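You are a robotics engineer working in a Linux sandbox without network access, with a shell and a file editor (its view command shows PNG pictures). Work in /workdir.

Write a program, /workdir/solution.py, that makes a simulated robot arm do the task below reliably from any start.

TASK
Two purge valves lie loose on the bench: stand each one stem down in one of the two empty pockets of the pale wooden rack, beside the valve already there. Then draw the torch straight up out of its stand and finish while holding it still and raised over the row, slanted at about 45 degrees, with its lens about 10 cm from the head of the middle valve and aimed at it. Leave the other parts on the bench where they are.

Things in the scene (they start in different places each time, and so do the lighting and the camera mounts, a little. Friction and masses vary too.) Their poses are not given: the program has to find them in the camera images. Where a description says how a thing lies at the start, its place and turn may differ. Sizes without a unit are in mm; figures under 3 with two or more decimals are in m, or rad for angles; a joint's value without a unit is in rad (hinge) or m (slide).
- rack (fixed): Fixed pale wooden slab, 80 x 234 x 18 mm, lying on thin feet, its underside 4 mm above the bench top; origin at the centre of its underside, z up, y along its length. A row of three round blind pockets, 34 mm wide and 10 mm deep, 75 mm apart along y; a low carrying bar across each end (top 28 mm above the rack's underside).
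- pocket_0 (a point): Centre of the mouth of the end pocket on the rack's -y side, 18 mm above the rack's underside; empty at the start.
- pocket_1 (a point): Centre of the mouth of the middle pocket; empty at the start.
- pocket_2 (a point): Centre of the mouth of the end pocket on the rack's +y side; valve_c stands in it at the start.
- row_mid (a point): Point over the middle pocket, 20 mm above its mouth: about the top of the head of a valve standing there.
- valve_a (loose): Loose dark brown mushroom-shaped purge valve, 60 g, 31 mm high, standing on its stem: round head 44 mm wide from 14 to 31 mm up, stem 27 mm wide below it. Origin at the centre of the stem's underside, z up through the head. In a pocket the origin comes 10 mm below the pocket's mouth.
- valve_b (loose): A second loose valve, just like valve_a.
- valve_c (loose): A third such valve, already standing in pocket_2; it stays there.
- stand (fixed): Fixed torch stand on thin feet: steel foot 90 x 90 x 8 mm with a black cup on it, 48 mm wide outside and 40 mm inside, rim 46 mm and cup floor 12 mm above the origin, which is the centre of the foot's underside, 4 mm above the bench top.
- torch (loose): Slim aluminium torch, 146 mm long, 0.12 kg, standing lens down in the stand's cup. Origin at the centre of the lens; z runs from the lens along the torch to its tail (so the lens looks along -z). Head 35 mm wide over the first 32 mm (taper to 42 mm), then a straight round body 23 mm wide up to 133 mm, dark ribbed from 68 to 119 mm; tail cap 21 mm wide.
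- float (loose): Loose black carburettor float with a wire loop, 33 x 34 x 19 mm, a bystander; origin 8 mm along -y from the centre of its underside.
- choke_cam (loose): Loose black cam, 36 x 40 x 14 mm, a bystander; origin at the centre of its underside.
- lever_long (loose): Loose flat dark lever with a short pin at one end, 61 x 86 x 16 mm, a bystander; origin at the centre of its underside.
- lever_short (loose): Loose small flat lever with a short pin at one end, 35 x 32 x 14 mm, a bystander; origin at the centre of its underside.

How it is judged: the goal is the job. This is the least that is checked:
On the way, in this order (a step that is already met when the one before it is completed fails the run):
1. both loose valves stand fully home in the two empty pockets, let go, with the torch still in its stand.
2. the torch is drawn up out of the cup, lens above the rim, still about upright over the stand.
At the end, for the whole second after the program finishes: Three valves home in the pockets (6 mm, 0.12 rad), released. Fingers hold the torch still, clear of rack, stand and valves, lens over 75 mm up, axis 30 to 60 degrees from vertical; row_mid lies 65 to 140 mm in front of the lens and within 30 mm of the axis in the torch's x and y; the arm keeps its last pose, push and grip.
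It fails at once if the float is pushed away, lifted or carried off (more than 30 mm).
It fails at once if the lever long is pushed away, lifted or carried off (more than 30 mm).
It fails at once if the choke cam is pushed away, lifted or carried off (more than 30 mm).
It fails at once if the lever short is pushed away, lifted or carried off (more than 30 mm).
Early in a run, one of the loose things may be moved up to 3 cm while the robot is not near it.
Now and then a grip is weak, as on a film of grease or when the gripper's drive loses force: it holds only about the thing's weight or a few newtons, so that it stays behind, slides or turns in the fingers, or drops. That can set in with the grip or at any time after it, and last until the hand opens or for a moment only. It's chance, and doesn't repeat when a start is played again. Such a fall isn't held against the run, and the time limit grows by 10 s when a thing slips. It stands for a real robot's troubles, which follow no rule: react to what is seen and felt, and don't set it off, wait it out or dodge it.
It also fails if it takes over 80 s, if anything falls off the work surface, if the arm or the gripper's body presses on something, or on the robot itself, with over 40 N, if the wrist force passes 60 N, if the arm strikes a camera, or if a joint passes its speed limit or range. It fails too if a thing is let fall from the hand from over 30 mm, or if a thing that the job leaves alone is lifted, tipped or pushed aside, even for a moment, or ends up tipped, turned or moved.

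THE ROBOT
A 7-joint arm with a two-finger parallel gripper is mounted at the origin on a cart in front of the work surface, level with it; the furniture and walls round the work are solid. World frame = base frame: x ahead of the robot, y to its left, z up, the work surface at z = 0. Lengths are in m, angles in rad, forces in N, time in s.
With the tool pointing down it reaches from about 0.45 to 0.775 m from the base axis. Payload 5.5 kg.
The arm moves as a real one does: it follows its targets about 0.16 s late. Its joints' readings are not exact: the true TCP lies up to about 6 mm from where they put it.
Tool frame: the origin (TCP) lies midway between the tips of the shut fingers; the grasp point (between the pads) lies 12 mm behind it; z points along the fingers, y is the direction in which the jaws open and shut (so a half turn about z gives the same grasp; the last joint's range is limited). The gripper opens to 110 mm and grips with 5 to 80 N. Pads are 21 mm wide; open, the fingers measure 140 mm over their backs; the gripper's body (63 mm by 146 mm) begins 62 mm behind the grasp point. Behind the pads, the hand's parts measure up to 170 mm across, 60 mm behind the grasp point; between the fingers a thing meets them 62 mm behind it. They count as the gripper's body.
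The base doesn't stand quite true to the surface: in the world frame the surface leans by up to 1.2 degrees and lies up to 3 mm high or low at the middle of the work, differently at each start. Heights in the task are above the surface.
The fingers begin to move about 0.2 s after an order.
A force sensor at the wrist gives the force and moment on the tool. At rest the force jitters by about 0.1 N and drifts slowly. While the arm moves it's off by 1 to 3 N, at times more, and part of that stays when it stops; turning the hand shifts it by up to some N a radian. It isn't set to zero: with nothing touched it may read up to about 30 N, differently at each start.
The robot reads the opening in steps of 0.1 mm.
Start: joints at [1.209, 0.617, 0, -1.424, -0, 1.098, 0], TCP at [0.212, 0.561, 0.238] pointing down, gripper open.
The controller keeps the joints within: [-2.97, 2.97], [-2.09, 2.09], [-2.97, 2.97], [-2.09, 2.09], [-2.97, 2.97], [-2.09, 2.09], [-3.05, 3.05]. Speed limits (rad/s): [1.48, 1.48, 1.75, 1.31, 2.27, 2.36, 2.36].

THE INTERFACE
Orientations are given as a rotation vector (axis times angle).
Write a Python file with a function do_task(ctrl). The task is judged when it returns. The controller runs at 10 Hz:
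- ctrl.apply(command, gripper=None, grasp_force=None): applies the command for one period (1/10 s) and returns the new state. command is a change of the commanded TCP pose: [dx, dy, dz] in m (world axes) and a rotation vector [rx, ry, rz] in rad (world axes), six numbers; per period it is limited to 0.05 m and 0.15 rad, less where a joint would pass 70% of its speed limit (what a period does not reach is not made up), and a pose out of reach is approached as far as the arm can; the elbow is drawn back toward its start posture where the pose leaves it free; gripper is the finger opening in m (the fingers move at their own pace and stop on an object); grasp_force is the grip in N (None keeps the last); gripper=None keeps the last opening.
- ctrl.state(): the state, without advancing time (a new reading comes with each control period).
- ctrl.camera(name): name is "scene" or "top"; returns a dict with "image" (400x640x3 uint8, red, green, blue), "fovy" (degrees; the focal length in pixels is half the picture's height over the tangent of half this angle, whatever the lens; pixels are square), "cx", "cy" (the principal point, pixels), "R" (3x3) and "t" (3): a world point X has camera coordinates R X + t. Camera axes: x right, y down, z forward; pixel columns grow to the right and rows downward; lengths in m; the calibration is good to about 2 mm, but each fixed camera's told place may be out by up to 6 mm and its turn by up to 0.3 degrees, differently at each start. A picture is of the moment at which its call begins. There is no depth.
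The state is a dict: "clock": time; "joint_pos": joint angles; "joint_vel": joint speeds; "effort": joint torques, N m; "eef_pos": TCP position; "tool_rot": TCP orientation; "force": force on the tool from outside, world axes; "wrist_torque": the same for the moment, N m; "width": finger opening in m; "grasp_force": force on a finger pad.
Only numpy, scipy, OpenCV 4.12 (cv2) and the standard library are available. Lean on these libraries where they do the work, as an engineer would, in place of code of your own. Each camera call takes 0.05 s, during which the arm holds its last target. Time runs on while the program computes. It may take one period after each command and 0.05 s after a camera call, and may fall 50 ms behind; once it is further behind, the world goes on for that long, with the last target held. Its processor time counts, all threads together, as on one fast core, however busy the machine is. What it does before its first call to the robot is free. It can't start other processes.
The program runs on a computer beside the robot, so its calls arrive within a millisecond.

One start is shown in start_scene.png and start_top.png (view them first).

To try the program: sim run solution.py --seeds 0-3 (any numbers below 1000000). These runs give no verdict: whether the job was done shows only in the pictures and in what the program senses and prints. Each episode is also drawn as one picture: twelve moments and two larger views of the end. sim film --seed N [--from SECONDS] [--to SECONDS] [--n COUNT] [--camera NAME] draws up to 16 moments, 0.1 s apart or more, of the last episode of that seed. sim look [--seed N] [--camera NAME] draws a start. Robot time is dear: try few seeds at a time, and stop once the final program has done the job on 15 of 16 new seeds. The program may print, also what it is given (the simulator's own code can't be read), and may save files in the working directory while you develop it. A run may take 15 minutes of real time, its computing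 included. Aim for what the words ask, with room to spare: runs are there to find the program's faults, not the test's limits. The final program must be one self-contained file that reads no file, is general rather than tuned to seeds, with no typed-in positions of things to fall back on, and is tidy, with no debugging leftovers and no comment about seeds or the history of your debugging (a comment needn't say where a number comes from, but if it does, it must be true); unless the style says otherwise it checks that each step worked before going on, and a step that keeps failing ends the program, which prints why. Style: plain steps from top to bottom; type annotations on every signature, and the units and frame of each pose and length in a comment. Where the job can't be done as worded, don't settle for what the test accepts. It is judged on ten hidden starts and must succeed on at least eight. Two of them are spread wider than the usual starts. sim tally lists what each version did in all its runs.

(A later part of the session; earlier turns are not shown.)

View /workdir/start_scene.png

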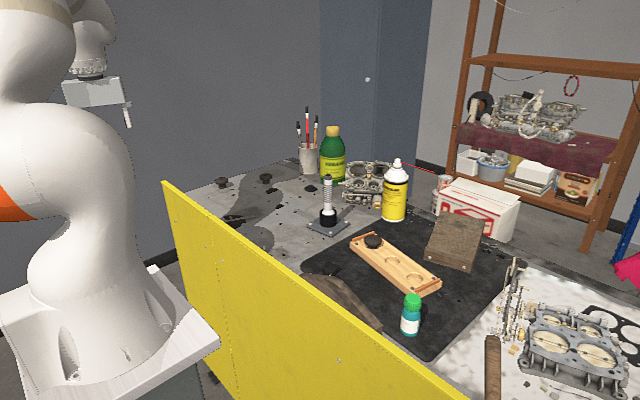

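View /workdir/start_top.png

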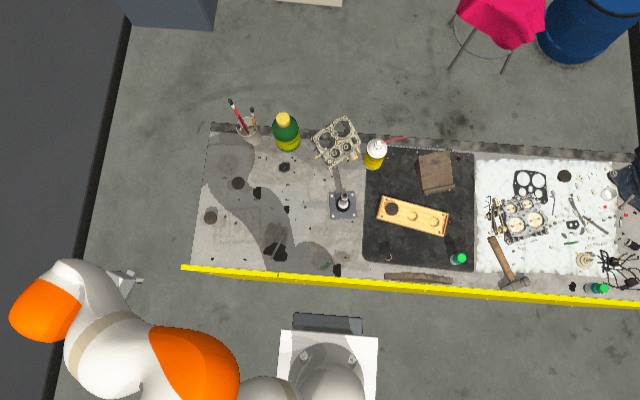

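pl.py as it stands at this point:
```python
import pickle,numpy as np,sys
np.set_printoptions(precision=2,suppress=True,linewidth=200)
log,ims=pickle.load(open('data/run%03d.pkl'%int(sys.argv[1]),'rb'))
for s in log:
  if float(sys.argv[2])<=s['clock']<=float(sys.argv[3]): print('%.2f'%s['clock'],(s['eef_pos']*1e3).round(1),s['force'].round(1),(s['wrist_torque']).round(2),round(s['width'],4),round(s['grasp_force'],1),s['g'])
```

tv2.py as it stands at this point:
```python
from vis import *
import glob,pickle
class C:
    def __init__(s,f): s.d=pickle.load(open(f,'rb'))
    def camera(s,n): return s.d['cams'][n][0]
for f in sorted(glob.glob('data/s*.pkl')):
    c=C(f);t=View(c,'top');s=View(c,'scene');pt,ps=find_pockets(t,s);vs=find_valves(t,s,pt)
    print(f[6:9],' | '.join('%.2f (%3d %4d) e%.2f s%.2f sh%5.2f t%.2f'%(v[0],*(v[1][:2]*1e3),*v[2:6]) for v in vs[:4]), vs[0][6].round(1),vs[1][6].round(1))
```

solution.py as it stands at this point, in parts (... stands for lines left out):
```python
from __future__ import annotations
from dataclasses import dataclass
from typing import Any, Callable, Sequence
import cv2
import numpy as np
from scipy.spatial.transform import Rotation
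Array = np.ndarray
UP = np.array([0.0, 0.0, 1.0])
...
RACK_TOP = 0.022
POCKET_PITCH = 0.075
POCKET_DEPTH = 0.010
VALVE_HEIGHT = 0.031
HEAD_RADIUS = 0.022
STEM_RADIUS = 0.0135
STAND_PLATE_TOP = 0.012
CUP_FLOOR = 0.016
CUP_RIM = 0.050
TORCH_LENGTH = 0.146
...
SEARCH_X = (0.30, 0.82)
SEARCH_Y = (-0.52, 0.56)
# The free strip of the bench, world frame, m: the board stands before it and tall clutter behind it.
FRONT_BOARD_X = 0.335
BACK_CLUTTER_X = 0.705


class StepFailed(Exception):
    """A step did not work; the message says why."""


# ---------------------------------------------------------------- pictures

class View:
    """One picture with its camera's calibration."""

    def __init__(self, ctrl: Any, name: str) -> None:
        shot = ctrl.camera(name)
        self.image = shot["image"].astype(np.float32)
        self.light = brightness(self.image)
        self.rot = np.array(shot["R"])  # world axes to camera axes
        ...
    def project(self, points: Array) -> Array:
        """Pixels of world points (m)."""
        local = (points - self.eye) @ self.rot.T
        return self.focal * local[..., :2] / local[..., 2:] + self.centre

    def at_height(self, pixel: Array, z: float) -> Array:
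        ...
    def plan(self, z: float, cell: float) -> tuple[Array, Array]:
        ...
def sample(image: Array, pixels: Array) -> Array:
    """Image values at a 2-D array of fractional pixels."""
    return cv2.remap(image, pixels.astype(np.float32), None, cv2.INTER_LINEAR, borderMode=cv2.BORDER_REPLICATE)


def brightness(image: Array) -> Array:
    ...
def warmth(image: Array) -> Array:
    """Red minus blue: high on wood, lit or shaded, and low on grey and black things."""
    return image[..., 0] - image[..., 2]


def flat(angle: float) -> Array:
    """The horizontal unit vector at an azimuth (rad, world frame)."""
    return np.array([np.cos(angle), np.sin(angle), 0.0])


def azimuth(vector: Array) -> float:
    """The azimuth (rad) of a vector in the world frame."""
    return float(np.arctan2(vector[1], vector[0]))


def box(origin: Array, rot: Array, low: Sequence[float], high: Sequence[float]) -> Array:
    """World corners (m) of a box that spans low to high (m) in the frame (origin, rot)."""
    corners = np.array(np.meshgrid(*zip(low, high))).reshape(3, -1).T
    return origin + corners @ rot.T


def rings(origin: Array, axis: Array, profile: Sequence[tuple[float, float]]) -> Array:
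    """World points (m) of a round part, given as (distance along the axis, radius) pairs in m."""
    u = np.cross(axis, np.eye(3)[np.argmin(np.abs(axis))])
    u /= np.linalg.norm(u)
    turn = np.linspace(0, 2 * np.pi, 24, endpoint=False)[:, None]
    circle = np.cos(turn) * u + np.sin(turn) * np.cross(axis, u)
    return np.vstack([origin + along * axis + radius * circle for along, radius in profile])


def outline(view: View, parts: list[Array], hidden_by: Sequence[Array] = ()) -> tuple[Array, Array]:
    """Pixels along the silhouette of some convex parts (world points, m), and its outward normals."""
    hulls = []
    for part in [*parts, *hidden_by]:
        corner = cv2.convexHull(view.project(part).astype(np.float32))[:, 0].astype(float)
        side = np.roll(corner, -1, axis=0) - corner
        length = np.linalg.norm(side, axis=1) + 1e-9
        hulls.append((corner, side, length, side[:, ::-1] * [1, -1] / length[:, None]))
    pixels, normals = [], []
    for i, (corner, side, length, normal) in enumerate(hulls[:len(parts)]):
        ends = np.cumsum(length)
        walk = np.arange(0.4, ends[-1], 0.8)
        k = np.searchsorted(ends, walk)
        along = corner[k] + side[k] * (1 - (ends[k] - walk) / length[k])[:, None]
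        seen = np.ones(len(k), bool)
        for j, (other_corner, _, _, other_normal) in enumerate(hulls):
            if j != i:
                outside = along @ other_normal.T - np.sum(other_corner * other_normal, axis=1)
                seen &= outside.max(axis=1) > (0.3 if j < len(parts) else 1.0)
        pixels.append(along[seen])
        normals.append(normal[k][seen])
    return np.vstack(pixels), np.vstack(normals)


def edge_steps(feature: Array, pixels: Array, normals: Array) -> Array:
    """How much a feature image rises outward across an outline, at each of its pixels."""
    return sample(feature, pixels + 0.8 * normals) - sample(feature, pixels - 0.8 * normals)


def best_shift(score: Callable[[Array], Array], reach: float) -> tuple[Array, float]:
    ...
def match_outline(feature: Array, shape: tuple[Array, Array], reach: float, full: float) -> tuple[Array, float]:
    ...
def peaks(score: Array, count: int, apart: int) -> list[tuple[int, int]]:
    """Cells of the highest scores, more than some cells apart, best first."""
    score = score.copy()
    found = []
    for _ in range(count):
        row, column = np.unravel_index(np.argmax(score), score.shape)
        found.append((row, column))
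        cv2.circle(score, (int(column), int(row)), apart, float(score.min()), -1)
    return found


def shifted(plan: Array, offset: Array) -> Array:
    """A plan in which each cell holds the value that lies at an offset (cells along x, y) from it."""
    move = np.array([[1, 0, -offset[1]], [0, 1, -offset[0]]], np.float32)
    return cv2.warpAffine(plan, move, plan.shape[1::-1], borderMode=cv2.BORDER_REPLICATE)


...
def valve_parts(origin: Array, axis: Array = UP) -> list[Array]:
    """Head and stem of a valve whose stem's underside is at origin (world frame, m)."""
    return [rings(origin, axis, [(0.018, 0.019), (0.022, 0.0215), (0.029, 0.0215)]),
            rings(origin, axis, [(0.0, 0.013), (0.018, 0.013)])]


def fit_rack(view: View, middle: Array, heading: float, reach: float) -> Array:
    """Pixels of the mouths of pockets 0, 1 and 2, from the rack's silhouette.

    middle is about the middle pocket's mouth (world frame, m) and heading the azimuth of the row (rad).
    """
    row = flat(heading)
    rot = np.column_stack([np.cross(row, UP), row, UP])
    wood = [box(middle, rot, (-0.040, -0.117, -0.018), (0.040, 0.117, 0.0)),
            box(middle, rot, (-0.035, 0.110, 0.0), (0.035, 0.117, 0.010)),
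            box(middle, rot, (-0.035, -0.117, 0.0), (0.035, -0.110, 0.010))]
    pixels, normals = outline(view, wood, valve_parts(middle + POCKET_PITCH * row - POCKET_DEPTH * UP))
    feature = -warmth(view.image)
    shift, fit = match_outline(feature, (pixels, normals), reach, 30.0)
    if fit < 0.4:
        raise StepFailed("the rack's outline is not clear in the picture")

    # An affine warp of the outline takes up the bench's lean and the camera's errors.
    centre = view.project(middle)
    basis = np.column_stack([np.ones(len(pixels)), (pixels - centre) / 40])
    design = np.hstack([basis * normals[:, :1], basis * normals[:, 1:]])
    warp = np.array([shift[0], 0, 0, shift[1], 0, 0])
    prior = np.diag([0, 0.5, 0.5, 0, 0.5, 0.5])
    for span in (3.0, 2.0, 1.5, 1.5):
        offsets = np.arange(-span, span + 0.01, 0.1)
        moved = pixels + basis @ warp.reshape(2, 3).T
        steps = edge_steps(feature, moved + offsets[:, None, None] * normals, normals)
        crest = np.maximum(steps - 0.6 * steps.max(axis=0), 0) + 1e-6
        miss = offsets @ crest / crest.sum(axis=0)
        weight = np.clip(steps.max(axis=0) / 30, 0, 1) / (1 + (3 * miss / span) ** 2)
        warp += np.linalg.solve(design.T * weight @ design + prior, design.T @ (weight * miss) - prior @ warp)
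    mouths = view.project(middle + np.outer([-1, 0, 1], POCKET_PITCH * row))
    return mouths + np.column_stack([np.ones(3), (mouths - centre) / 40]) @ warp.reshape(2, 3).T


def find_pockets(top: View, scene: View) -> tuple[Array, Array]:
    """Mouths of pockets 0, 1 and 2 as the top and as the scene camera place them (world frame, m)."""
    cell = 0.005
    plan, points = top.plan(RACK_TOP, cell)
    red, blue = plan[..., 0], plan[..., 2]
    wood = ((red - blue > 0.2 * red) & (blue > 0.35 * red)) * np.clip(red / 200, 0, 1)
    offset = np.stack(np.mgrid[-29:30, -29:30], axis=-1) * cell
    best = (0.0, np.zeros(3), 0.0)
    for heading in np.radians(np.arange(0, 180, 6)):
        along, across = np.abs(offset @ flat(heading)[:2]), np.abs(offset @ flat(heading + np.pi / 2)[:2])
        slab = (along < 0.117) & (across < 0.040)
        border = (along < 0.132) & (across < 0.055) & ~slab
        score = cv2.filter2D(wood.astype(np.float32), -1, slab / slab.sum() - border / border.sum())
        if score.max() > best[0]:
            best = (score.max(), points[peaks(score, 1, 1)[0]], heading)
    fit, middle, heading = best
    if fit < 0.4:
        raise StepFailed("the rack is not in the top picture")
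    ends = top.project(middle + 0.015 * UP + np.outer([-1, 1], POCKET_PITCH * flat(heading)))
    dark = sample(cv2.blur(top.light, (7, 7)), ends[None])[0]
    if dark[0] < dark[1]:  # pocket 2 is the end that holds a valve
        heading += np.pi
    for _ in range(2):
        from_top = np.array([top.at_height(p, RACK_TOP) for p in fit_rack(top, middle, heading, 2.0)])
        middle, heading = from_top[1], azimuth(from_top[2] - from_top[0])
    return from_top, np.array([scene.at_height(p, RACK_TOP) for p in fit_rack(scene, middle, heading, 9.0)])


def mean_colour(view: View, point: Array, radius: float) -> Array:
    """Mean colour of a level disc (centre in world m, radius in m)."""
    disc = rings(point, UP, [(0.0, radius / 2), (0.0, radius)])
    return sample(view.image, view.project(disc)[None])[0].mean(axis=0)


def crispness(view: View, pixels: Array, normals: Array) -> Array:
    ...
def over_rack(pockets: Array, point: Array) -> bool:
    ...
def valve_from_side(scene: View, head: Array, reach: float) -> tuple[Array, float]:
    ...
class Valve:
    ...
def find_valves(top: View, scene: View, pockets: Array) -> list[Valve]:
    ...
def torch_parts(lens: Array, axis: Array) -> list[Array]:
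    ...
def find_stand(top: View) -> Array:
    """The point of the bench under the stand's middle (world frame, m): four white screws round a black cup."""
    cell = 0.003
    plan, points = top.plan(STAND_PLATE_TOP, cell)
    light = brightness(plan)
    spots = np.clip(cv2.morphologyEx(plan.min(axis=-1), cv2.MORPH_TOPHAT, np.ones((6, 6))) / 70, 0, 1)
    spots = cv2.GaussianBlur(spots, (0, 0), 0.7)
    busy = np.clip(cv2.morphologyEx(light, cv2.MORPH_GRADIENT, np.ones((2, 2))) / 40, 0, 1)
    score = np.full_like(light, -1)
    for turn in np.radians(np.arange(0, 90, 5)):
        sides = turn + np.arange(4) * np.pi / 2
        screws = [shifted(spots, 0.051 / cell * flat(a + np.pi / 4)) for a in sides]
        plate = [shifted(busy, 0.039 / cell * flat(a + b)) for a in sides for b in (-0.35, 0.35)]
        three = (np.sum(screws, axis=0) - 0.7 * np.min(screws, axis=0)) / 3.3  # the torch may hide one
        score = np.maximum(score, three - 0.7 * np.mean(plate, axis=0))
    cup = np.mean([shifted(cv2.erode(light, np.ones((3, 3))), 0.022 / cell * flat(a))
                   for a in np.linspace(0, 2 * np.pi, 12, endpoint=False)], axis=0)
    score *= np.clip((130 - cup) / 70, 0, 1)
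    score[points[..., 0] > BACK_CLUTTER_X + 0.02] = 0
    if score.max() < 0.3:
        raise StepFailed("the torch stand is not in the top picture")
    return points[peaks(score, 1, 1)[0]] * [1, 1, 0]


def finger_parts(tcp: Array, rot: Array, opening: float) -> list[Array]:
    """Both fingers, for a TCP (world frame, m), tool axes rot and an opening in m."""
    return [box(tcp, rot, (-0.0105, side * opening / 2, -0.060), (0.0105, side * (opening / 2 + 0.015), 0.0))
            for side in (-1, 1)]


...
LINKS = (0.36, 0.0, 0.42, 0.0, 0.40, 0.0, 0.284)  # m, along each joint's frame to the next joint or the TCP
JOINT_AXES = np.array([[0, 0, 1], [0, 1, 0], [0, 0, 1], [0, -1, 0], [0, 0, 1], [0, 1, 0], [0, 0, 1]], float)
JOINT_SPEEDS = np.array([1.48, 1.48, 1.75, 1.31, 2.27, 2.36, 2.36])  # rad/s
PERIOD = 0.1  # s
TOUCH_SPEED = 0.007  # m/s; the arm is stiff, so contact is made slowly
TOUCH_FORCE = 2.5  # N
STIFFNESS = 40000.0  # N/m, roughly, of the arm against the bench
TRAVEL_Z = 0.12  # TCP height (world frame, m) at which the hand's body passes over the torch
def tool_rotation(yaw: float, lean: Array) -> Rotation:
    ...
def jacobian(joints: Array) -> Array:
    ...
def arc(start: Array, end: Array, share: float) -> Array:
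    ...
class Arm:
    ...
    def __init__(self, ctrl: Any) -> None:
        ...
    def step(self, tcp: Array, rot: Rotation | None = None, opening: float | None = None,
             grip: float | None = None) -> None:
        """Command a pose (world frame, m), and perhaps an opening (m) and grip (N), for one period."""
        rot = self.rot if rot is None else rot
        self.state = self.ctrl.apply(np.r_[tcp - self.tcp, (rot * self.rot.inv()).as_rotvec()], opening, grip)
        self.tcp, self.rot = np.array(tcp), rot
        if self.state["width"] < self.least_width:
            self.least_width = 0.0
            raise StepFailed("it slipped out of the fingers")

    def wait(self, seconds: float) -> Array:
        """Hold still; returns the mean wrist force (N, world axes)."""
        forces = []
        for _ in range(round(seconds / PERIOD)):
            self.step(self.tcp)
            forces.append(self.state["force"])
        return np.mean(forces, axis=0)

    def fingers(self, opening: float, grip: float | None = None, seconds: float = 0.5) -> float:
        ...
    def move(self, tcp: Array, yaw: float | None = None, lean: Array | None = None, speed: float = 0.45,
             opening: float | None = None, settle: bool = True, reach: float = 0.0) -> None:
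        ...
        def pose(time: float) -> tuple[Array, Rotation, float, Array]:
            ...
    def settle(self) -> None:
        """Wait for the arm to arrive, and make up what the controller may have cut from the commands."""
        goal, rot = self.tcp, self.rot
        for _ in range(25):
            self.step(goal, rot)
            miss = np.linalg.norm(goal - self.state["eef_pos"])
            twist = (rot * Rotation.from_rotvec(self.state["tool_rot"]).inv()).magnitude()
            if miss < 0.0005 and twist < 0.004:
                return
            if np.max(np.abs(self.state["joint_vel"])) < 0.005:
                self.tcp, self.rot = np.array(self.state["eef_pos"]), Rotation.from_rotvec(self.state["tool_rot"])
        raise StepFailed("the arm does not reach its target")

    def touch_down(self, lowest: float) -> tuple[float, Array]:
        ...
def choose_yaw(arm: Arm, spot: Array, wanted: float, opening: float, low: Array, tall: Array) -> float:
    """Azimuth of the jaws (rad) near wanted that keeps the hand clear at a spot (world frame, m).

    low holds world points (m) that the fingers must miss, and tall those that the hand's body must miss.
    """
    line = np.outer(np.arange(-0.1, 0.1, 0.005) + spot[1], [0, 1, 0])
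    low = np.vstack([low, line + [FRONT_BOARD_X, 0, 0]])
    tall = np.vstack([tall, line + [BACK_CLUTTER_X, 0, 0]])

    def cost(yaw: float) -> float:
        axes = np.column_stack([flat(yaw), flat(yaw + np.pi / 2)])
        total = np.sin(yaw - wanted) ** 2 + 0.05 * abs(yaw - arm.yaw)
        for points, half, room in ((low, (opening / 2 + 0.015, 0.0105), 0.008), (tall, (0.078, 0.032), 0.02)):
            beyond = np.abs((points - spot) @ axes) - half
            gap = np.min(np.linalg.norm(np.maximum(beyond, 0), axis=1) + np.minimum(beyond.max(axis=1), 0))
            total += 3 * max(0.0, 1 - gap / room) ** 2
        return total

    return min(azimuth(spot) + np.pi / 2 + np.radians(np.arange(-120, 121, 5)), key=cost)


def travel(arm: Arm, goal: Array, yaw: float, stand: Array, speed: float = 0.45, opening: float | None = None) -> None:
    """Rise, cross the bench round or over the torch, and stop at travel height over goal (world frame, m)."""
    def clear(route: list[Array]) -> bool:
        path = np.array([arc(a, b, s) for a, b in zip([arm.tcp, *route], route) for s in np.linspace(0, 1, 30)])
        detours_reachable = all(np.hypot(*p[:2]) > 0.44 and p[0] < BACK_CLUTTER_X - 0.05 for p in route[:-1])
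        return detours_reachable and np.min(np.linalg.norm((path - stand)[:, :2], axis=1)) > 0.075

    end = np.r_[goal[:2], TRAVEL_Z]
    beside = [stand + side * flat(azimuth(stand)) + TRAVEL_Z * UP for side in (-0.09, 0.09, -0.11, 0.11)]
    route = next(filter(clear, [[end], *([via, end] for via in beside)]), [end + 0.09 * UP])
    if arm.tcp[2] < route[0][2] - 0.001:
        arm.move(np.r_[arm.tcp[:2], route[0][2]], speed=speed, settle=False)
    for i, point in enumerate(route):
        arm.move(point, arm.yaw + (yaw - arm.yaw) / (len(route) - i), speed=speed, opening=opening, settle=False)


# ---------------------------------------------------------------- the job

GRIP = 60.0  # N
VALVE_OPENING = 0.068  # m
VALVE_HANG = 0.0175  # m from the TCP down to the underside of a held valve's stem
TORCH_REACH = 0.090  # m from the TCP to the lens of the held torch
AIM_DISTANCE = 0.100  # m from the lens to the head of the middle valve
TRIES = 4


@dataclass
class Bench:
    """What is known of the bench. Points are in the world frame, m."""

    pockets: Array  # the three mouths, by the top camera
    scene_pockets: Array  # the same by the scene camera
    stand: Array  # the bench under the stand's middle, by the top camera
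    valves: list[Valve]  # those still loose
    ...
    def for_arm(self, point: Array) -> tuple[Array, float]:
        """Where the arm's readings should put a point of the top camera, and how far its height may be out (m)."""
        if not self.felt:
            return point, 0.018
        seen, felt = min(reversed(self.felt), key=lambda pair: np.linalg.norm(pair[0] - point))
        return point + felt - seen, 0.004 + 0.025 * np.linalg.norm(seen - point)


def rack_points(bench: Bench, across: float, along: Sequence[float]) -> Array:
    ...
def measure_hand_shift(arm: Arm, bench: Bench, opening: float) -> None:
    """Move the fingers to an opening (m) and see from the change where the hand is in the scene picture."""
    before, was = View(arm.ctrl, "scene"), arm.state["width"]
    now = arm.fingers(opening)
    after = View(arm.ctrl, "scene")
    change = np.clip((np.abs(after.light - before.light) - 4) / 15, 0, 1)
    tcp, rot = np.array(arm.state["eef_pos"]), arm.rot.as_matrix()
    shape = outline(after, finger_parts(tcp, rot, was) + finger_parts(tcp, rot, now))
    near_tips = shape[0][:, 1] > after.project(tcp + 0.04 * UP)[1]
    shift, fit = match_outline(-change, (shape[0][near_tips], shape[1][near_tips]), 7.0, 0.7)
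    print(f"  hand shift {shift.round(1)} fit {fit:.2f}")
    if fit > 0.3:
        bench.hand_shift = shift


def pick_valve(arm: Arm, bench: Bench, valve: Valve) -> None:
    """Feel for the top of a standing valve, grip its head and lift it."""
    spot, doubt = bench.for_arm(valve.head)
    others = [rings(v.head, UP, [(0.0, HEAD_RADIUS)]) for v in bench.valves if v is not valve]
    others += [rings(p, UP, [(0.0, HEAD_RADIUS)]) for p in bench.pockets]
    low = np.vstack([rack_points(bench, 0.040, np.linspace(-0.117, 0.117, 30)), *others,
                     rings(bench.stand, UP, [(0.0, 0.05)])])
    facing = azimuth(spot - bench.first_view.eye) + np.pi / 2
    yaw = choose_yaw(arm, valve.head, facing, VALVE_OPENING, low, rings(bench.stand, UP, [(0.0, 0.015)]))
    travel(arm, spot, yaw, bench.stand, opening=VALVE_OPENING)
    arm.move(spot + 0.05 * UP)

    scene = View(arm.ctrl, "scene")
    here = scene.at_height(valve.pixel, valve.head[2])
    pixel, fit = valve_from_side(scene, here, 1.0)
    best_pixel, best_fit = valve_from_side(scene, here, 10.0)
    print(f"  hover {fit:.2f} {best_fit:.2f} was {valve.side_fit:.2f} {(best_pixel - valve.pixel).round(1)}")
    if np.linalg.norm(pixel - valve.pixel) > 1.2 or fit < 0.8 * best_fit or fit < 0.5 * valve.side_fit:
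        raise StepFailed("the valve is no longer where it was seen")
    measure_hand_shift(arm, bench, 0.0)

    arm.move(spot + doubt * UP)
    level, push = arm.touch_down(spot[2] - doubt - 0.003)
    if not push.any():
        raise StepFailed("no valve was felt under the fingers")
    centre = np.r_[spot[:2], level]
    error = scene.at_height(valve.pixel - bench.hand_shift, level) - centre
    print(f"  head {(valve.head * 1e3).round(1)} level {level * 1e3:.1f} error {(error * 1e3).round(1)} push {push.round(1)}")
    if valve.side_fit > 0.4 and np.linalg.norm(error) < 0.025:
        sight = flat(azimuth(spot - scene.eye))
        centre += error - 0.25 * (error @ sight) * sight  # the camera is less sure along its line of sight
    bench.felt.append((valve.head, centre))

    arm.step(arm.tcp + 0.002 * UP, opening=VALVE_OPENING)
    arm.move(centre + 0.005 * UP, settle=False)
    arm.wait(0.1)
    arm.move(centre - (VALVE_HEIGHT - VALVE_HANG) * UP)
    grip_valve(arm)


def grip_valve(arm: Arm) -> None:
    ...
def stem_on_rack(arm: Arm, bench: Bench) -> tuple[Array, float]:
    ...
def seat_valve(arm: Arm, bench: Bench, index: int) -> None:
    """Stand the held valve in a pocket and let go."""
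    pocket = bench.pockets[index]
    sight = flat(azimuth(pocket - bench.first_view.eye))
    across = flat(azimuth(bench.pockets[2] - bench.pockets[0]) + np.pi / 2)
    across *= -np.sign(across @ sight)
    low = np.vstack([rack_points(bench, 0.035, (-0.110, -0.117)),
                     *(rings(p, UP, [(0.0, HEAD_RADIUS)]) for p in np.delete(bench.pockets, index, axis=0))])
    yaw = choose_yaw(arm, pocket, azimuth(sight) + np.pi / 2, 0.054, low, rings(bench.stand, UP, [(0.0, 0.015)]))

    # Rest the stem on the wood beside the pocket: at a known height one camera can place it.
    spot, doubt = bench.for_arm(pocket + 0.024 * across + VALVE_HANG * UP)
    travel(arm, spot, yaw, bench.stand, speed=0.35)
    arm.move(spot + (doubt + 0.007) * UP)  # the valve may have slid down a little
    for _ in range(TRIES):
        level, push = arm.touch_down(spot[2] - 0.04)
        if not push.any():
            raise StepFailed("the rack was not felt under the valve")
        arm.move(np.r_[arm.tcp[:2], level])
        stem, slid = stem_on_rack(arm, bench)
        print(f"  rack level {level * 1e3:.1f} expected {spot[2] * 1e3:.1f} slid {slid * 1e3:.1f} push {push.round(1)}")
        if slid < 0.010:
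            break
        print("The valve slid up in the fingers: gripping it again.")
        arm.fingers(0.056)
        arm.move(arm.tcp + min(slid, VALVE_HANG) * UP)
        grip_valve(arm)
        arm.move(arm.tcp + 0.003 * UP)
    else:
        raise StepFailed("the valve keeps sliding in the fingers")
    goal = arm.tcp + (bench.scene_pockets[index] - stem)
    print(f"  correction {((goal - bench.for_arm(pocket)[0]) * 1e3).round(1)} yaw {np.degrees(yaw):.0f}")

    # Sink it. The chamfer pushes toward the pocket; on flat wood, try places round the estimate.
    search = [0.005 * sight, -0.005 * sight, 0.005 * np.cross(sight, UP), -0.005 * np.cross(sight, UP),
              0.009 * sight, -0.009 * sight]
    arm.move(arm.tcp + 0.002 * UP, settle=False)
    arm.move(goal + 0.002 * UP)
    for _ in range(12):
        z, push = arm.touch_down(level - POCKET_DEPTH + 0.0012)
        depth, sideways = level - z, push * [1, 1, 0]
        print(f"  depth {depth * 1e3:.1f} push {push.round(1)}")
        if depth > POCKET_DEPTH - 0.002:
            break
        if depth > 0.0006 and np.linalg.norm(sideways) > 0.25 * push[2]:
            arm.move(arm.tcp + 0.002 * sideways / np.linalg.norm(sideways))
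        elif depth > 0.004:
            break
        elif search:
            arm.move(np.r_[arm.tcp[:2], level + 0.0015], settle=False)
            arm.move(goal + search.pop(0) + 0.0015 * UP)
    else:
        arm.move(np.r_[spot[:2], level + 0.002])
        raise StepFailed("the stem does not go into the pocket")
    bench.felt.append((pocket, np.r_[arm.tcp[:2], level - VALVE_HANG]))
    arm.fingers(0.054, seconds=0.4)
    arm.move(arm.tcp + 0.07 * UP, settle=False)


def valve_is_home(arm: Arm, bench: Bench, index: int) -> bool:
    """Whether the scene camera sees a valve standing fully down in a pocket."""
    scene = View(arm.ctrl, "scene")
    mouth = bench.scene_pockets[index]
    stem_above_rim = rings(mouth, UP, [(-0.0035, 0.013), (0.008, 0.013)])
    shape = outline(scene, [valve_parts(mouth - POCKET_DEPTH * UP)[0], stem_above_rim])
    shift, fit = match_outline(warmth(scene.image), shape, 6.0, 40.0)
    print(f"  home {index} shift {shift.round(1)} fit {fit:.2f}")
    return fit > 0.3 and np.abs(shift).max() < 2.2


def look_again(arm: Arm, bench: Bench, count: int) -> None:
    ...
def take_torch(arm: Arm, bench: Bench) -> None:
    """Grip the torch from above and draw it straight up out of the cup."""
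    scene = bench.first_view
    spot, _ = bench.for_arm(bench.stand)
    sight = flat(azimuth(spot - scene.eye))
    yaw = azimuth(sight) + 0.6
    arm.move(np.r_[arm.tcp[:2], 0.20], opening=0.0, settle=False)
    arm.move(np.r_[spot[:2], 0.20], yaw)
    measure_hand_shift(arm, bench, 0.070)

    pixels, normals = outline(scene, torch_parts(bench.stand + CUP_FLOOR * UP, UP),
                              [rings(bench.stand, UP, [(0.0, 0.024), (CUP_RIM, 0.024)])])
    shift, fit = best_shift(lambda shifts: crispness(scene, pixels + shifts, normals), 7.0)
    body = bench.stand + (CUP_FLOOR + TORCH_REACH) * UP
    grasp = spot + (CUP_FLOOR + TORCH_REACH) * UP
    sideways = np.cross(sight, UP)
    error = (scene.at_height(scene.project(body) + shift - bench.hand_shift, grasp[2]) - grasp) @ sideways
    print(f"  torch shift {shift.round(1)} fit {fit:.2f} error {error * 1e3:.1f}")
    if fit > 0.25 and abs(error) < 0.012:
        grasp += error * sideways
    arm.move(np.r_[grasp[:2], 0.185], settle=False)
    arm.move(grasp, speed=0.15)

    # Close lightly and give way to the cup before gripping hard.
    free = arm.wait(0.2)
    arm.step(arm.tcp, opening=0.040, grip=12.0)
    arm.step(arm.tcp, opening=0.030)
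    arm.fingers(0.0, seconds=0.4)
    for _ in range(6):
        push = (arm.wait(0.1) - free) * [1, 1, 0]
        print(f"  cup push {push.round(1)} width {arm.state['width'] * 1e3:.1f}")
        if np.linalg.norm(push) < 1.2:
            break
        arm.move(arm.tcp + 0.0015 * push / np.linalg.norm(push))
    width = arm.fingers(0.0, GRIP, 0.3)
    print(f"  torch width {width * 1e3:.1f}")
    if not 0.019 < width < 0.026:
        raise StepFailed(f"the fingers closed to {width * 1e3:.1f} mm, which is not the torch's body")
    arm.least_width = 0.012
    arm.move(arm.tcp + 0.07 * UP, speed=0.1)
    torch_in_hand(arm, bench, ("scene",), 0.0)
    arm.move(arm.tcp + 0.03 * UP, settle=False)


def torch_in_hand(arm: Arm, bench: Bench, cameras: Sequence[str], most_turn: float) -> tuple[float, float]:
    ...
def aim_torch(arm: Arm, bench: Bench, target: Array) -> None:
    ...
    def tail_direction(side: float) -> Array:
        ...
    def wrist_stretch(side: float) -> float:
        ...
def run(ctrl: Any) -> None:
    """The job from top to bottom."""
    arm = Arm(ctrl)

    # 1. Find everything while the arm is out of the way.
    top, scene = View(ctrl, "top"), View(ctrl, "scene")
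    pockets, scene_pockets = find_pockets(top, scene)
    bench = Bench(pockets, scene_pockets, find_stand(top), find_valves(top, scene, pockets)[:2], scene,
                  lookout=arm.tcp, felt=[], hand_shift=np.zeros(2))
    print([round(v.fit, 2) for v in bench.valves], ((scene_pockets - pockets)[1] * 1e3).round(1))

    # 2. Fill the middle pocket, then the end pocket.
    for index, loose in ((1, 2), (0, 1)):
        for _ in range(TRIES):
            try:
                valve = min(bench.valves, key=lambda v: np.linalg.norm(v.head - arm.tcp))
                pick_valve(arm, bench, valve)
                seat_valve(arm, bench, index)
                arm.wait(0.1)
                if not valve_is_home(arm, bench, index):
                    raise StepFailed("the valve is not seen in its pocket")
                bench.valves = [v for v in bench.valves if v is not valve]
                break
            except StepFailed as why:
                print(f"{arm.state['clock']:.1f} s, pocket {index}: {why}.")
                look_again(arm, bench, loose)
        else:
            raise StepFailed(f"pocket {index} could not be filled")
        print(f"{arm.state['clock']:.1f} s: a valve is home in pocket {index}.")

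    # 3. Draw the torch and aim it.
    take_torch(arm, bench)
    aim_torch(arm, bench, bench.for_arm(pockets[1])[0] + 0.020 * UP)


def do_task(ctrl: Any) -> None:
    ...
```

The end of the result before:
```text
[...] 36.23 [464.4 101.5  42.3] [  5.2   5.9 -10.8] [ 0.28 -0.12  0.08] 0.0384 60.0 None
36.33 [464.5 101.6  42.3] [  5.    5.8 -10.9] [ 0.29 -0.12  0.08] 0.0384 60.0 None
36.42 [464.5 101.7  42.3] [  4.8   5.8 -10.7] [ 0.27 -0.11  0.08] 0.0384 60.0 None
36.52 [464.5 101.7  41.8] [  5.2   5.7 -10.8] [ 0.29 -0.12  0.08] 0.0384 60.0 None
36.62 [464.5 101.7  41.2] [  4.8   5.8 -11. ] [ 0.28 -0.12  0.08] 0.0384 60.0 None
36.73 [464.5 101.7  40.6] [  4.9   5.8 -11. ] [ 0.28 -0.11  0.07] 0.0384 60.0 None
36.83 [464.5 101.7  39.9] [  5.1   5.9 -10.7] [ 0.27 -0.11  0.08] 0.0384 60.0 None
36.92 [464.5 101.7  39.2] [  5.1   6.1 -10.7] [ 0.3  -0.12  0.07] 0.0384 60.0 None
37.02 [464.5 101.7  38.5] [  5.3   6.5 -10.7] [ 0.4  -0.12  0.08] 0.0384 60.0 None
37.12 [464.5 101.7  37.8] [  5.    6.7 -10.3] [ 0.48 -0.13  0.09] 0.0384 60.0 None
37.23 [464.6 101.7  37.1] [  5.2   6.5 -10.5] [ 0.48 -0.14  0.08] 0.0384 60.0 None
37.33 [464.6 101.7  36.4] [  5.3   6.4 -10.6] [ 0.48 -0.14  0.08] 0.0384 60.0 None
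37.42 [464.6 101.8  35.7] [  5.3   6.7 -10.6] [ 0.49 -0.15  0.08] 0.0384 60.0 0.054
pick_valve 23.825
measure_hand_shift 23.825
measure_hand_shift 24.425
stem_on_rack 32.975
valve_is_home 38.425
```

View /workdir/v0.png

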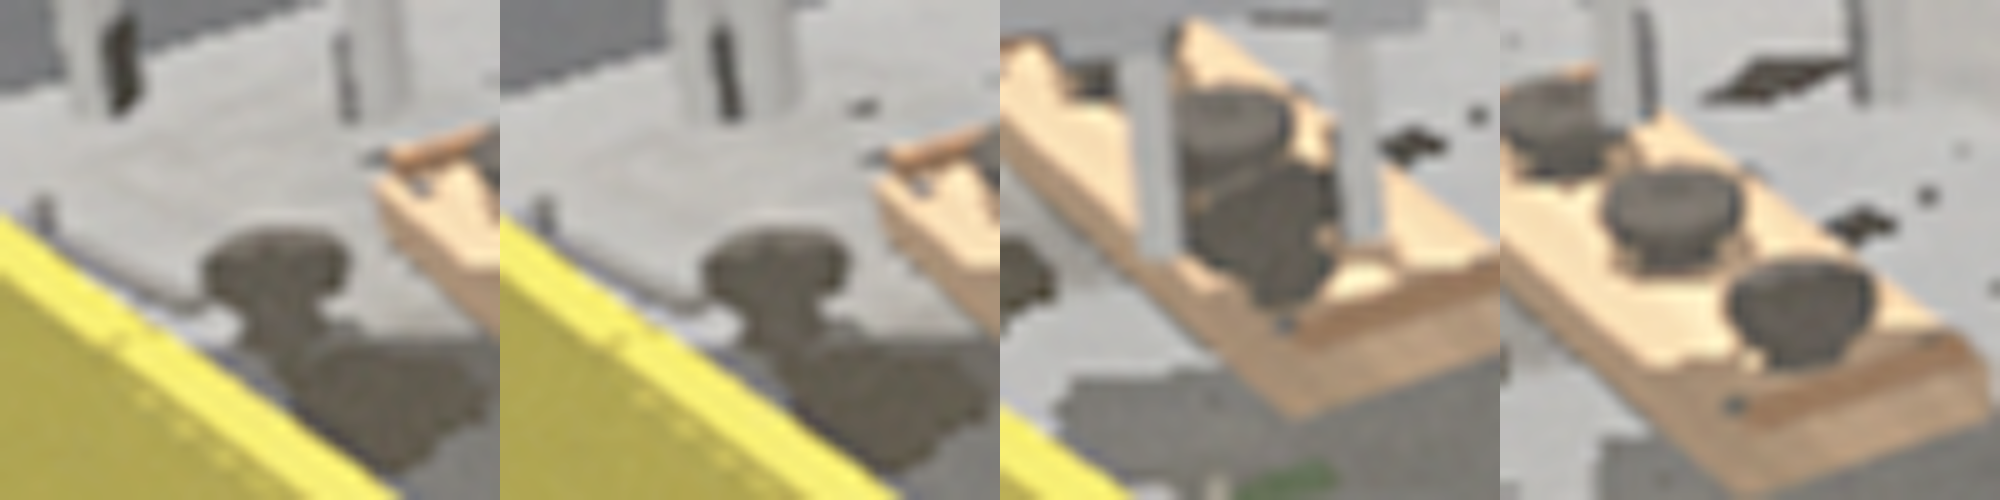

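```bash
cd /workdir; python3 pl.py 0 29.4 32.4; python3 - <<'E'
import pickle,numpy as np
for k in (0,3,4,15,19):
    log,_=pickle.load(open('data/run%03d.pkl'%k,'rb'));o=[];p=None
    for s in log:
        if s['grasp_force']>0 and s['width']>.01:
            v=(round(s['width']*1e3,1),round(s['grasp_force']))
            if v!=p:o.append((round(s['clock'],1),*v))
            p=v
    print(k,o)
E
sim tally
```

```text
29.48 [427.8 178.5 120. ] [  6.5   6.1 -11.3] [ 0.26 -0.18  0.08] 0.0415 60.0 None
29.57 [434.  153.1 120. ] [  5.2   5.  -11.5] [ 0.23 -0.17  0.08] 0.0384 60.0 None
29.68 [438.3 130.1 120. ] [  5.2   4.5 -11.5] [ 0.18 -0.15  0.08] 0.0384 60.0 None
29.77 [440.7 112.6 120. ] [  4.9   4.8 -10.3] [ 0.15 -0.12  0.08] 0.0384 60.0 None
29.88 [441.9 102.6 119.6] [  5.3   4.5 -10.5] [ 0.17 -0.11  0.08] 0.0384 60.0 None
29.98 [442.3  98.9 116.3] [ 5.5  6.  -9.8] [ 0.24 -0.13  0.08] 0.0384 60.0 None
30.07 [442.5  97.9 107.6] [ 5.2  5.5 -9.5] [ 0.27 -0.12  0.08] 0.0384 60.0 None
30.18 [442.5  97.6  94.7] [ 5.3  5.4 -9.5] [ 0.27 -0.12  0.08] 0.0384 60.0 None
30.27 [442.5  97.5  80.3] [  5.5   5.8 -11.5] [ 0.28 -0.11  0.07] 0.0384 60.0 None
30.38 [442.3  97.5  67.7] [  5.3   6.1 -12.9] [ 0.29 -0.11  0.07] 0.0384 60.0 None
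30.48 [442.2  97.5  60. ] [  4.7   5.7 -12.3] [ 0.28 -0.11  0.08] 0.0384 60.0 None
30.57 [442.2  97.4  57. ] [  5.    5.3 -11.5] [ 0.27 -0.11  0.08] 0.0384 60.0 None
30.68 [442.3  97.5  56.2] [  4.9   5.7 -11. ] [ 0.27 -0.11  0.07] 0.0384 60.0 None
30.77 [442.3  97.4  56. ] [  5.    6.  -10.8] [ 0.27 -0.11  0.07] 0.0384 60.0 None
30.88 [442.3  97.5  55.9] [  4.9   5.8 -10.6] [ 0.27 -0.11  0.08] 0.0384 60.0 None
30.98 [442.3  97.5  55.4] [  4.6   5.6 -10.5] [ 0.28 -0.11  0.07] 0.0384 60.0 None
31.07 [442.3  97.5  54.8] [  4.8   5.6 -10.7] [ 0.26 -0.11  0.08] 0.0384 60.0 None
31.18 [442.3  97.5  54.1] [  5.    6.  -10.7] [ 0.28 -0.11  0.07] 0.0384 60.0 None
31.27 [442.3  97.5  53.4] [  5.1   6.  -11.1] [ 0.27 -0.11  0.07] 0.0384 60.0 None
31.38 [442.3  97.5  52.7] [  5.    5.7 -11. ] [ 0.28 -0.11  0.07] 0.0384 60.0 None
31.48 [442.3  97.5  52. ] [  5.    5.9 -10.7] [ 0.28 -0.12  0.07] 0.0384 60.0 None
31.57 [442.3  97.5  51.3] [  4.7   5.6 -10.7] [ 0.28 -0.11  0.07] 0.0384 60.0 None
31.68 [442.3  97.5  50.6] [  5.    5.9 -10.7] [ 0.27 -0.12  0.08] 0.0384 60.0 None
31.77 [442.3  97.5  49.9] [  5.    5.8 -10.6] [ 0.28 -0.1   0.08] 0.0384 60.0 None
31.88 [442.3  97.5  49.2] [  5.    5.9 -10.6] [ 0.27 -0.12  0.07] 0.0384 60.0 None
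31.98 [442.3  97.5  48.5] [  4.8   5.8 -10.7] [ 0.28 -0.13  0.08] 0.0384 60.0 None
32.08 [442.3  97.5  47.8] [  5.1   6.  -10.7] [ 0.28 -0.12  0.07] 0.0384 60.0 None
32.17 [442.3  97.5  47.1] [  4.8   5.8 -10.5] [ 0.27 -0.12  0.06] 0.0384 60.0 None
32.27 [442.3  97.4  46.4] [  4.8   5.8 -11. ] [ 0.27 -0.11  0.08] 0.0384 60.0 None
32.38 [442.3  97.5  45.7] [  4.8   5.8 -10.8] [ 0.28 -0.11  0.07] 0.0384 60.0 None
0 [(7.7, 40.1, 60), (28.1, 41.5, 60), (29.6, 38.4, 60), (37.6, 51.4, 0), (37.7, 53.6, 0), (37.8, 54.0, 0), (43.6, 32.4, 0), (43.7, 24.4, 12), (44.1, 24.2, 11), (44.2, 24.1, 11), (44.4, 23.0, 57), (45.1, 22.9, 56)]
3 [(7.8, 41.9, 60), (7.9, 41.8, 60), (27.7, 42.0, 60), (27.8, 41.9, 60), (36.9, 42.0, 60), (37.0, 41.9, 60), (43.7, 22.8, 12), (44.0, 22.1, 60)]
4 [(8.5, 40.2, 60), (25.3, 42.0, 60), (40.3, 32.4, 0), (40.4, 25.1, 11), (40.8, 25.0, 11), (40.9, 24.9, 11), (41.0, 23.6, 56), (41.5, 23.6, 55), (41.6, 23.5, 55)]
15 [(12.7, 41.6, 60), (12.8, 41.5, 60), (17.8, 41.6, 60), (18.0, 41.5, 60), (28.1, 42.0, 60), (28.3, 42.6, 11), (28.4, 41.6, 60), (42.4, 32.4, 0), (42.5, 25.1, 11), (42.9, 25.0, 11), (43.0, 24.9, 11), (43.1, 23.8, 56), (43.6, 23.6, 55), (43.8, 23.5, 55)]
19 [(8.2, 42.0, 60), (8.3, 41.9, 60), (32.8, 41.5, 60), (32.9, 41.4, 60), (49.0, 22.8, 12), (49.3, 22.1, 60), (51.0, 22.8, 13), (51.1, 22.1, 60)]
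version 1, cap.py: 4 runs, on seeds 0-3; peak wrist force 0 N, highest fall 0 mm, largest shift of a thing to be left alone 0 mm
version 2, cap.py: 20 runs, on seeds 4-23; peak wrist force 0 N, highest fall 0 mm, largest shift of a thing to be left alone 0 mm
version 3, ex.py: 1 runs, on seeds 3; peak wrist force 61 N, highest fall 0 mm, largest shift of a thing to be left alone 0 mm
version 4, ex.py: 1 runs, on seeds 3; peak wrist force 21 N, highest fall 0 mm, largest shift of a thing to be left alone 0 mm
version 5, dev.py: 2 runs, on seeds 3-4; peak wrist force 37 N, highest fall 0 mm, largest shift of a thing to be left alone 0 mm
version 6, dev.py: 4 runs, on seeds 0,4,15,19; peak wrist force 47 N, highest fall 0 mm, largest shift of a thing to be left alone 0 mm
The program as it stands hasn't run.
```

```bash
cd /workdir; cat > src.py <<'E'
"""Stand two purge valves in the rack, then draw the torch and aim it at the middle valve.

The top camera finds the things. It and the arm's readings are both out by more than a pocket's
clearance, so heights are found by touch, and the scene camera compares what is in the hand with
where it has to go. Lengths are in m, angles in rad and forces in N. The world frame is the robot's base.
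"""
from __future__ import annotations

from dataclasses import dataclass
from typing import Any, Callable, Sequence

import cv2
import numpy as np
from scipy.optimize import minimize
from scipy.spatial.transform import Rotation

Array = np.ndarray
UP = np.array([0.0, 0.0, 1.0])
LEVEL = np.array([1.0, 1.0, 0.0])  # keeps the horizontal part of a vector

# Heights above the bench top, m.
RACK_TOP = 0.022
STAND_PLATE_TOP = 0.012
CUP_FLOOR = 0.016
CUP_RIM = 0.050

# Sizes, m.
POCKET_PITCH = 0.075
POCKET_DEPTH = 0.010
VALVE_HEIGHT = 0.031
VALVE_RIM = 0.024  # from the stem's underside to the widest part of the head
HEAD_RADIUS = 0.022
STEM_RADIUS = 0.013
TORCH_LENGTH = 0.146
PAD_SETBACK = 0.012  # from the TCP to the middle of the pads

# The part of the bench that is searched, world frame, m.
SEARCH_X = (0.30, 0.82)
SEARCH_Y = (-0.52, 0.56)

# The hand keeps between the board at the bench's front and the tall clutter at its back; world x, m.
FRONT_LIMIT = 0.335
BACK_LIMIT = 0.705

TRAVEL_Z = 0.12  # TCP height (world frame, m) at which the hand's body passes over the torch
OVER_TORCH_Z = 0.20  # TCP height (world frame, m) at which the fingers do
VALVE_HANG = 0.016  # m from the TCP down to the underside of a held valve's stem
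VALVE_OPENING = 0.068  # m
VALVE_GRIP = 18.0  # N; light, so that the valve gives way if it meets the rack hard
TORCH_GRIP = 60.0  # N
AIM_DISTANCE = 0.100  # m from the lens to the head of the middle valve
TRIES = 5


class StepFailed(Exception):
    """A step did not work; the message says why."""


# ---------------------------------------------------------------- geometry

def flat(angle: float) -> Array:
    """The horizontal unit vector at an azimuth (rad, world frame)."""
    return np.array([np.cos(angle), np.sin(angle), 0.0])


def azimuth(vector: Array) -> float:
    """The azimuth (rad) of a vector in the world frame."""
    return float(np.arctan2(vector[1], vector[0]))


def spacing(a: Array, b: Array) -> Array:
    """Horizontal distance (m) between world points (m)."""
    return np.linalg.norm((a - b)[..., :2], axis=-1)


def wrap(angle: float, low: float, period: float) -> float:
    """The angle (rad) from low upward that differs from the given one by whole periods (rad)."""
    return low + (angle - low) % period


def box(origin: Array, rot: Array, low: Sequence[float], high: Sequence[float]) -> Array:
    """World corners (m) of a box that spans low to high (m) in the frame (origin, rot)."""
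    corners = np.array(np.meshgrid(*zip(low, high))).reshape(3, -1).T
    return origin + corners @ rot.T


def rings(origin: Array, axis: Array, profile: Sequence[tuple[float, float]]) -> Array:
    """World points (m) of a round part, given as (distance along the axis, radius) pairs in m."""
    u = np.cross(axis, np.eye(3)[np.argmin(np.abs(axis))])
    u /= np.linalg.norm(u)
    turn = np.linspace(0, 2 * np.pi, 24, endpoint=False)[:, None]
    circle = np.cos(turn) * u + np.sin(turn) * np.cross(axis, u)
    return np.vstack([origin + along * axis + radius * circle for along, radius in profile])


def valve_parts(origin: Array, axis: Array = UP) -> list[Array]:
    """Head and stem of a valve whose stem's underside is at origin (world frame, m)."""
    return [rings(origin, axis, [(0.018, 0.019), (0.022, 0.0215), (0.029, 0.0215)]),
            rings(origin, axis, [(0.0, STEM_RADIUS), (0.018, STEM_RADIUS)])]


def torch_parts(lens: Array, axis: Array) -> list[Array]:
    """Head and body of the torch, from its lens (world frame, m) and the unit vector to its tail."""
    return [rings(lens, axis, [(0.0, 0.0175), (0.032, 0.0175), (0.042, 0.0115)]),
            rings(lens, axis, [(0.042, 0.0115), (0.133, 0.0115), (TORCH_LENGTH, 0.0105)])]


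def finger_parts(tcp: Array, rot: Array, opening: float) -> list[Array]:
    """Both fingers, for a TCP (world frame, m), tool axes rot and an opening in m."""
    return [box(tcp, rot, (-0.0105, side * opening / 2, -0.060), (0.0105, side * (opening / 2 + 0.015), 0.0))
            for side in (-1, 1)]


def over_rack(pockets: Array, point: Array) -> bool:
    """Whether a point lies over the slab of the rack with these pockets (world frame, m)."""
    row = flat(azimuth(pockets[2] - pockets[0]))
    offset = point - pockets[1]
    return bool(abs(offset @ row) < 0.117 and abs(offset @ np.cross(row, UP)) < 0.040)


# ---------------------------------------------------------------- pictures

class View:
    """One picture with its camera's calibration."""

    def __init__(self, ctrl: Any, name: str) -> None:
        shot = ctrl.camera(name)
        self.image = shot["image"].astype(np.float32)
        self.light = brightness(self.image)
        self.rot = np.array(shot["R"])  # world axes to camera axes
        self.eye = -self.rot.T @ np.array(shot["t"])  # world frame, m
        self.focal = self.image.shape[0] / 2 / np.tan(np.radians(shot["fovy"]) / 2)  # pixels
        self.centre = np.array([shot["cx"], shot["cy"]])  # pixels

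    def project(self, points: Array) -> Array:
        """Pixels of world points (m)."""
        local = (points - self.eye) @ self.rot.T
        return self.focal * local[..., :2] / local[..., 2:] + self.centre

    def at_height(self, pixel: Array, z: float) -> Array:
        """The world point (m) at height z (m) that is seen at a pixel."""
        ray = self.rot.T @ np.append((pixel - self.centre) / self.focal, 1.0)
        return self.eye + ray * (z - self.eye[2]) / ray[2]

    def plan(self, z: float, cell: float) -> tuple[Array, Array]:
        """The bench resampled at height z (m) in square cells (m), and each cell's world point (m)."""
        x, y = np.meshgrid(np.arange(*SEARCH_X, cell), np.arange(*SEARCH_Y, cell), indexing="ij")
        points = np.stack([x, y, np.full_like(x, z)], axis=-1)
        return sample(self.image, self.project(points)), points

    def colour(self, point: Array, radius: float) -> Array:
        """Mean colour of a level disc (centre in world m, radius in m)."""
        disc = rings(point, UP, [(0.0, radius / 2), (0.0, radius)])
        return sample(self.image, self.project(disc)[None])[0].mean(axis=0)


def sample(image: Array, pixels: Array) -> Array:
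    """Image values at a 2-D array of fractional pixels."""
    return cv2.remap(image, pixels.astype(np.float32), None, cv2.INTER_LINEAR, borderMode=cv2.BORDER_REPLICATE)


def brightness(image: Array) -> Array:
    """Mean of red, green and blue."""
    return (image[..., 0] + image[..., 1] + image[..., 2]) / 3


def warmth(image: Array) -> Array:
    """Red minus blue: high on wood, lit or shaded, and low on grey and black things."""
    return image[..., 0] - image[..., 2]


def outline(view: View, parts: list[Array], hidden_by: Sequence[Array] = ()) -> tuple[Array, Array]:
    """Pixels along the silhouette of some convex parts (world points, m), and its outward normals."""
    hulls = []
    for part in [*parts, *hidden_by]:
        corner = cv2.convexHull(view.project(part).astype(np.float32))[:, 0].astype(float)
        side = np.roll(corner, -1, axis=0) - corner
        length = np.linalg.norm(side, axis=1) + 1e-9
        hulls.append((corner, side, length, side[:, ::-1] * [1, -1] / length[:, None]))
    pixels, normals = [], []
    for i, (corner, side, length, normal) in enumerate(hulls[:len(parts)]):
        ends = np.cumsum(length)
        walk = np.arange(0.4, ends[-1], 0.8)
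        k = np.searchsorted(ends, walk)
        along = corner[k] + side[k] * (1 - (ends[k] - walk) / length[k])[:, None]
        seen = np.ones(len(k), bool)
        for j, (other_corner, _, _, other_normal) in enumerate(hulls):
            if j != i:
                outside = along @ other_normal.T - np.sum(other_corner * other_normal, axis=1)
                seen &= outside.max(axis=1) > (0.3 if j < len(parts) else 1.0)
        pixels.append(along[seen])
        normals.append(normal[k][seen])
    return np.vstack(pixels), np.vstack(normals)


def edge_steps(feature: Array, pixels: Array, normals: Array) -> Array:
    """How much a feature image rises outward across an outline, at each of its pixels."""
    return sample(feature, pixels + 0.8 * normals) - sample(feature, pixels - 0.8 * normals)


def crispness(view: View, pixels: Array, normals: Array) -> Array:
    """From 0 to 1, for each row of pixels: how well an outline lies along colour edges of either sign."""
    across = brightness(np.abs(edge_steps(view.image, pixels, normals)))
    along = brightness(np.abs(edge_steps(view.image, pixels, normals[:, ::-1] * [1, -1])))
    return np.tanh(np.maximum(across - along, 0) / 25).mean(axis=1)


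def best_shift(score: Callable[[Array], Array], reach: float) -> tuple[Array, float]:
    """The picture shift (pixels) within reach (pixels) that scores best, and its score."""
    best = np.zeros(2)
    for span, pitch in ((reach, 0.5), (0.4, 0.1)):
        steps = np.arange(-span, span + 1e-6, pitch)
        shifts = best + np.stack(np.meshgrid(steps, steps), axis=-1).reshape(-1, 2)
        scores = score(shifts[:, None])
        best = shifts[np.argmax(scores)]
    return best, float(scores.max())


def match_hollow(feature: Array, pixels: Array, normals: Array, reach: float, full: float) -> tuple[Array, float]:
    """Shift (pixels) that lays an outline round a patch where the feature is low, and the fit from 0 to 1.

    full is the rise of the feature that counts as a clear edge.
    """
    return best_shift(lambda shifts: np.tanh(edge_steps(feature, pixels + shifts, normals) / full).mean(axis=1), reach)


def match_edges(view: View, pixels: Array, normals: Array, reach: float) -> tuple[Array, float]:
    """Shift (pixels) that lays an outline on edges of either sign, and the fit from 0 to 1."""
    return best_shift(lambda shifts: crispness(view, pixels + shifts, normals), reach)


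def peaks(score: Array, count: int, apart: int) -> list[tuple[int, int]]:
    """Cells of the highest scores, more than some cells apart, best first."""
    score = score.astype(np.float32)
    found = []
    for _ in range(count):
        row, column = np.unravel_index(np.argmax(score), score.shape)
        found.append((row, column))
        cv2.circle(score, (int(column), int(row)), apart, float(score.min()), -1)
    return found


def shifted(plan: Array, offset: Array) -> Array:
    """A plan in which each cell holds the value that lies at an offset (cells along x, y) from it."""
    move = np.array([[1, 0, -offset[1]], [0, 1, -offset[0]]], np.float32)
    return cv2.warpAffine(plan, move, plan.shape[1::-1], borderMode=cv2.BORDER_REPLICATE)


def disc_mean(plan: Array, cells: int) -> Array:
    """A plan averaged over discs that are some cells wide."""
    disc = cv2.getStructuringElement(cv2.MORPH_ELLIPSE, (cells, cells)).astype(np.float32)
    return cv2.filter2D(plan, -1, disc / disc.sum())


def best_strips(plan: Array, cell: float, half_length: float, half_width: float) -> tuple[Array, Array]:
    """For each cell (m): how well a strip (m) centred there stands out in a plan, and its azimuth (rad)."""
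    border = 0.015
    extent = int((half_length + 2 * border) / cell)
    offset = np.stack(np.mgrid[-extent:extent + 1, -extent:extent + 1], axis=-1) * cell
    headings = np.radians(np.arange(0, 180, 6))
    scores = []
    for heading in headings:
        along, across = np.abs(offset @ flat(heading)[:2]), np.abs(offset @ flat(heading + np.pi / 2)[:2])
        strip = (along < half_length) & (across < half_width)
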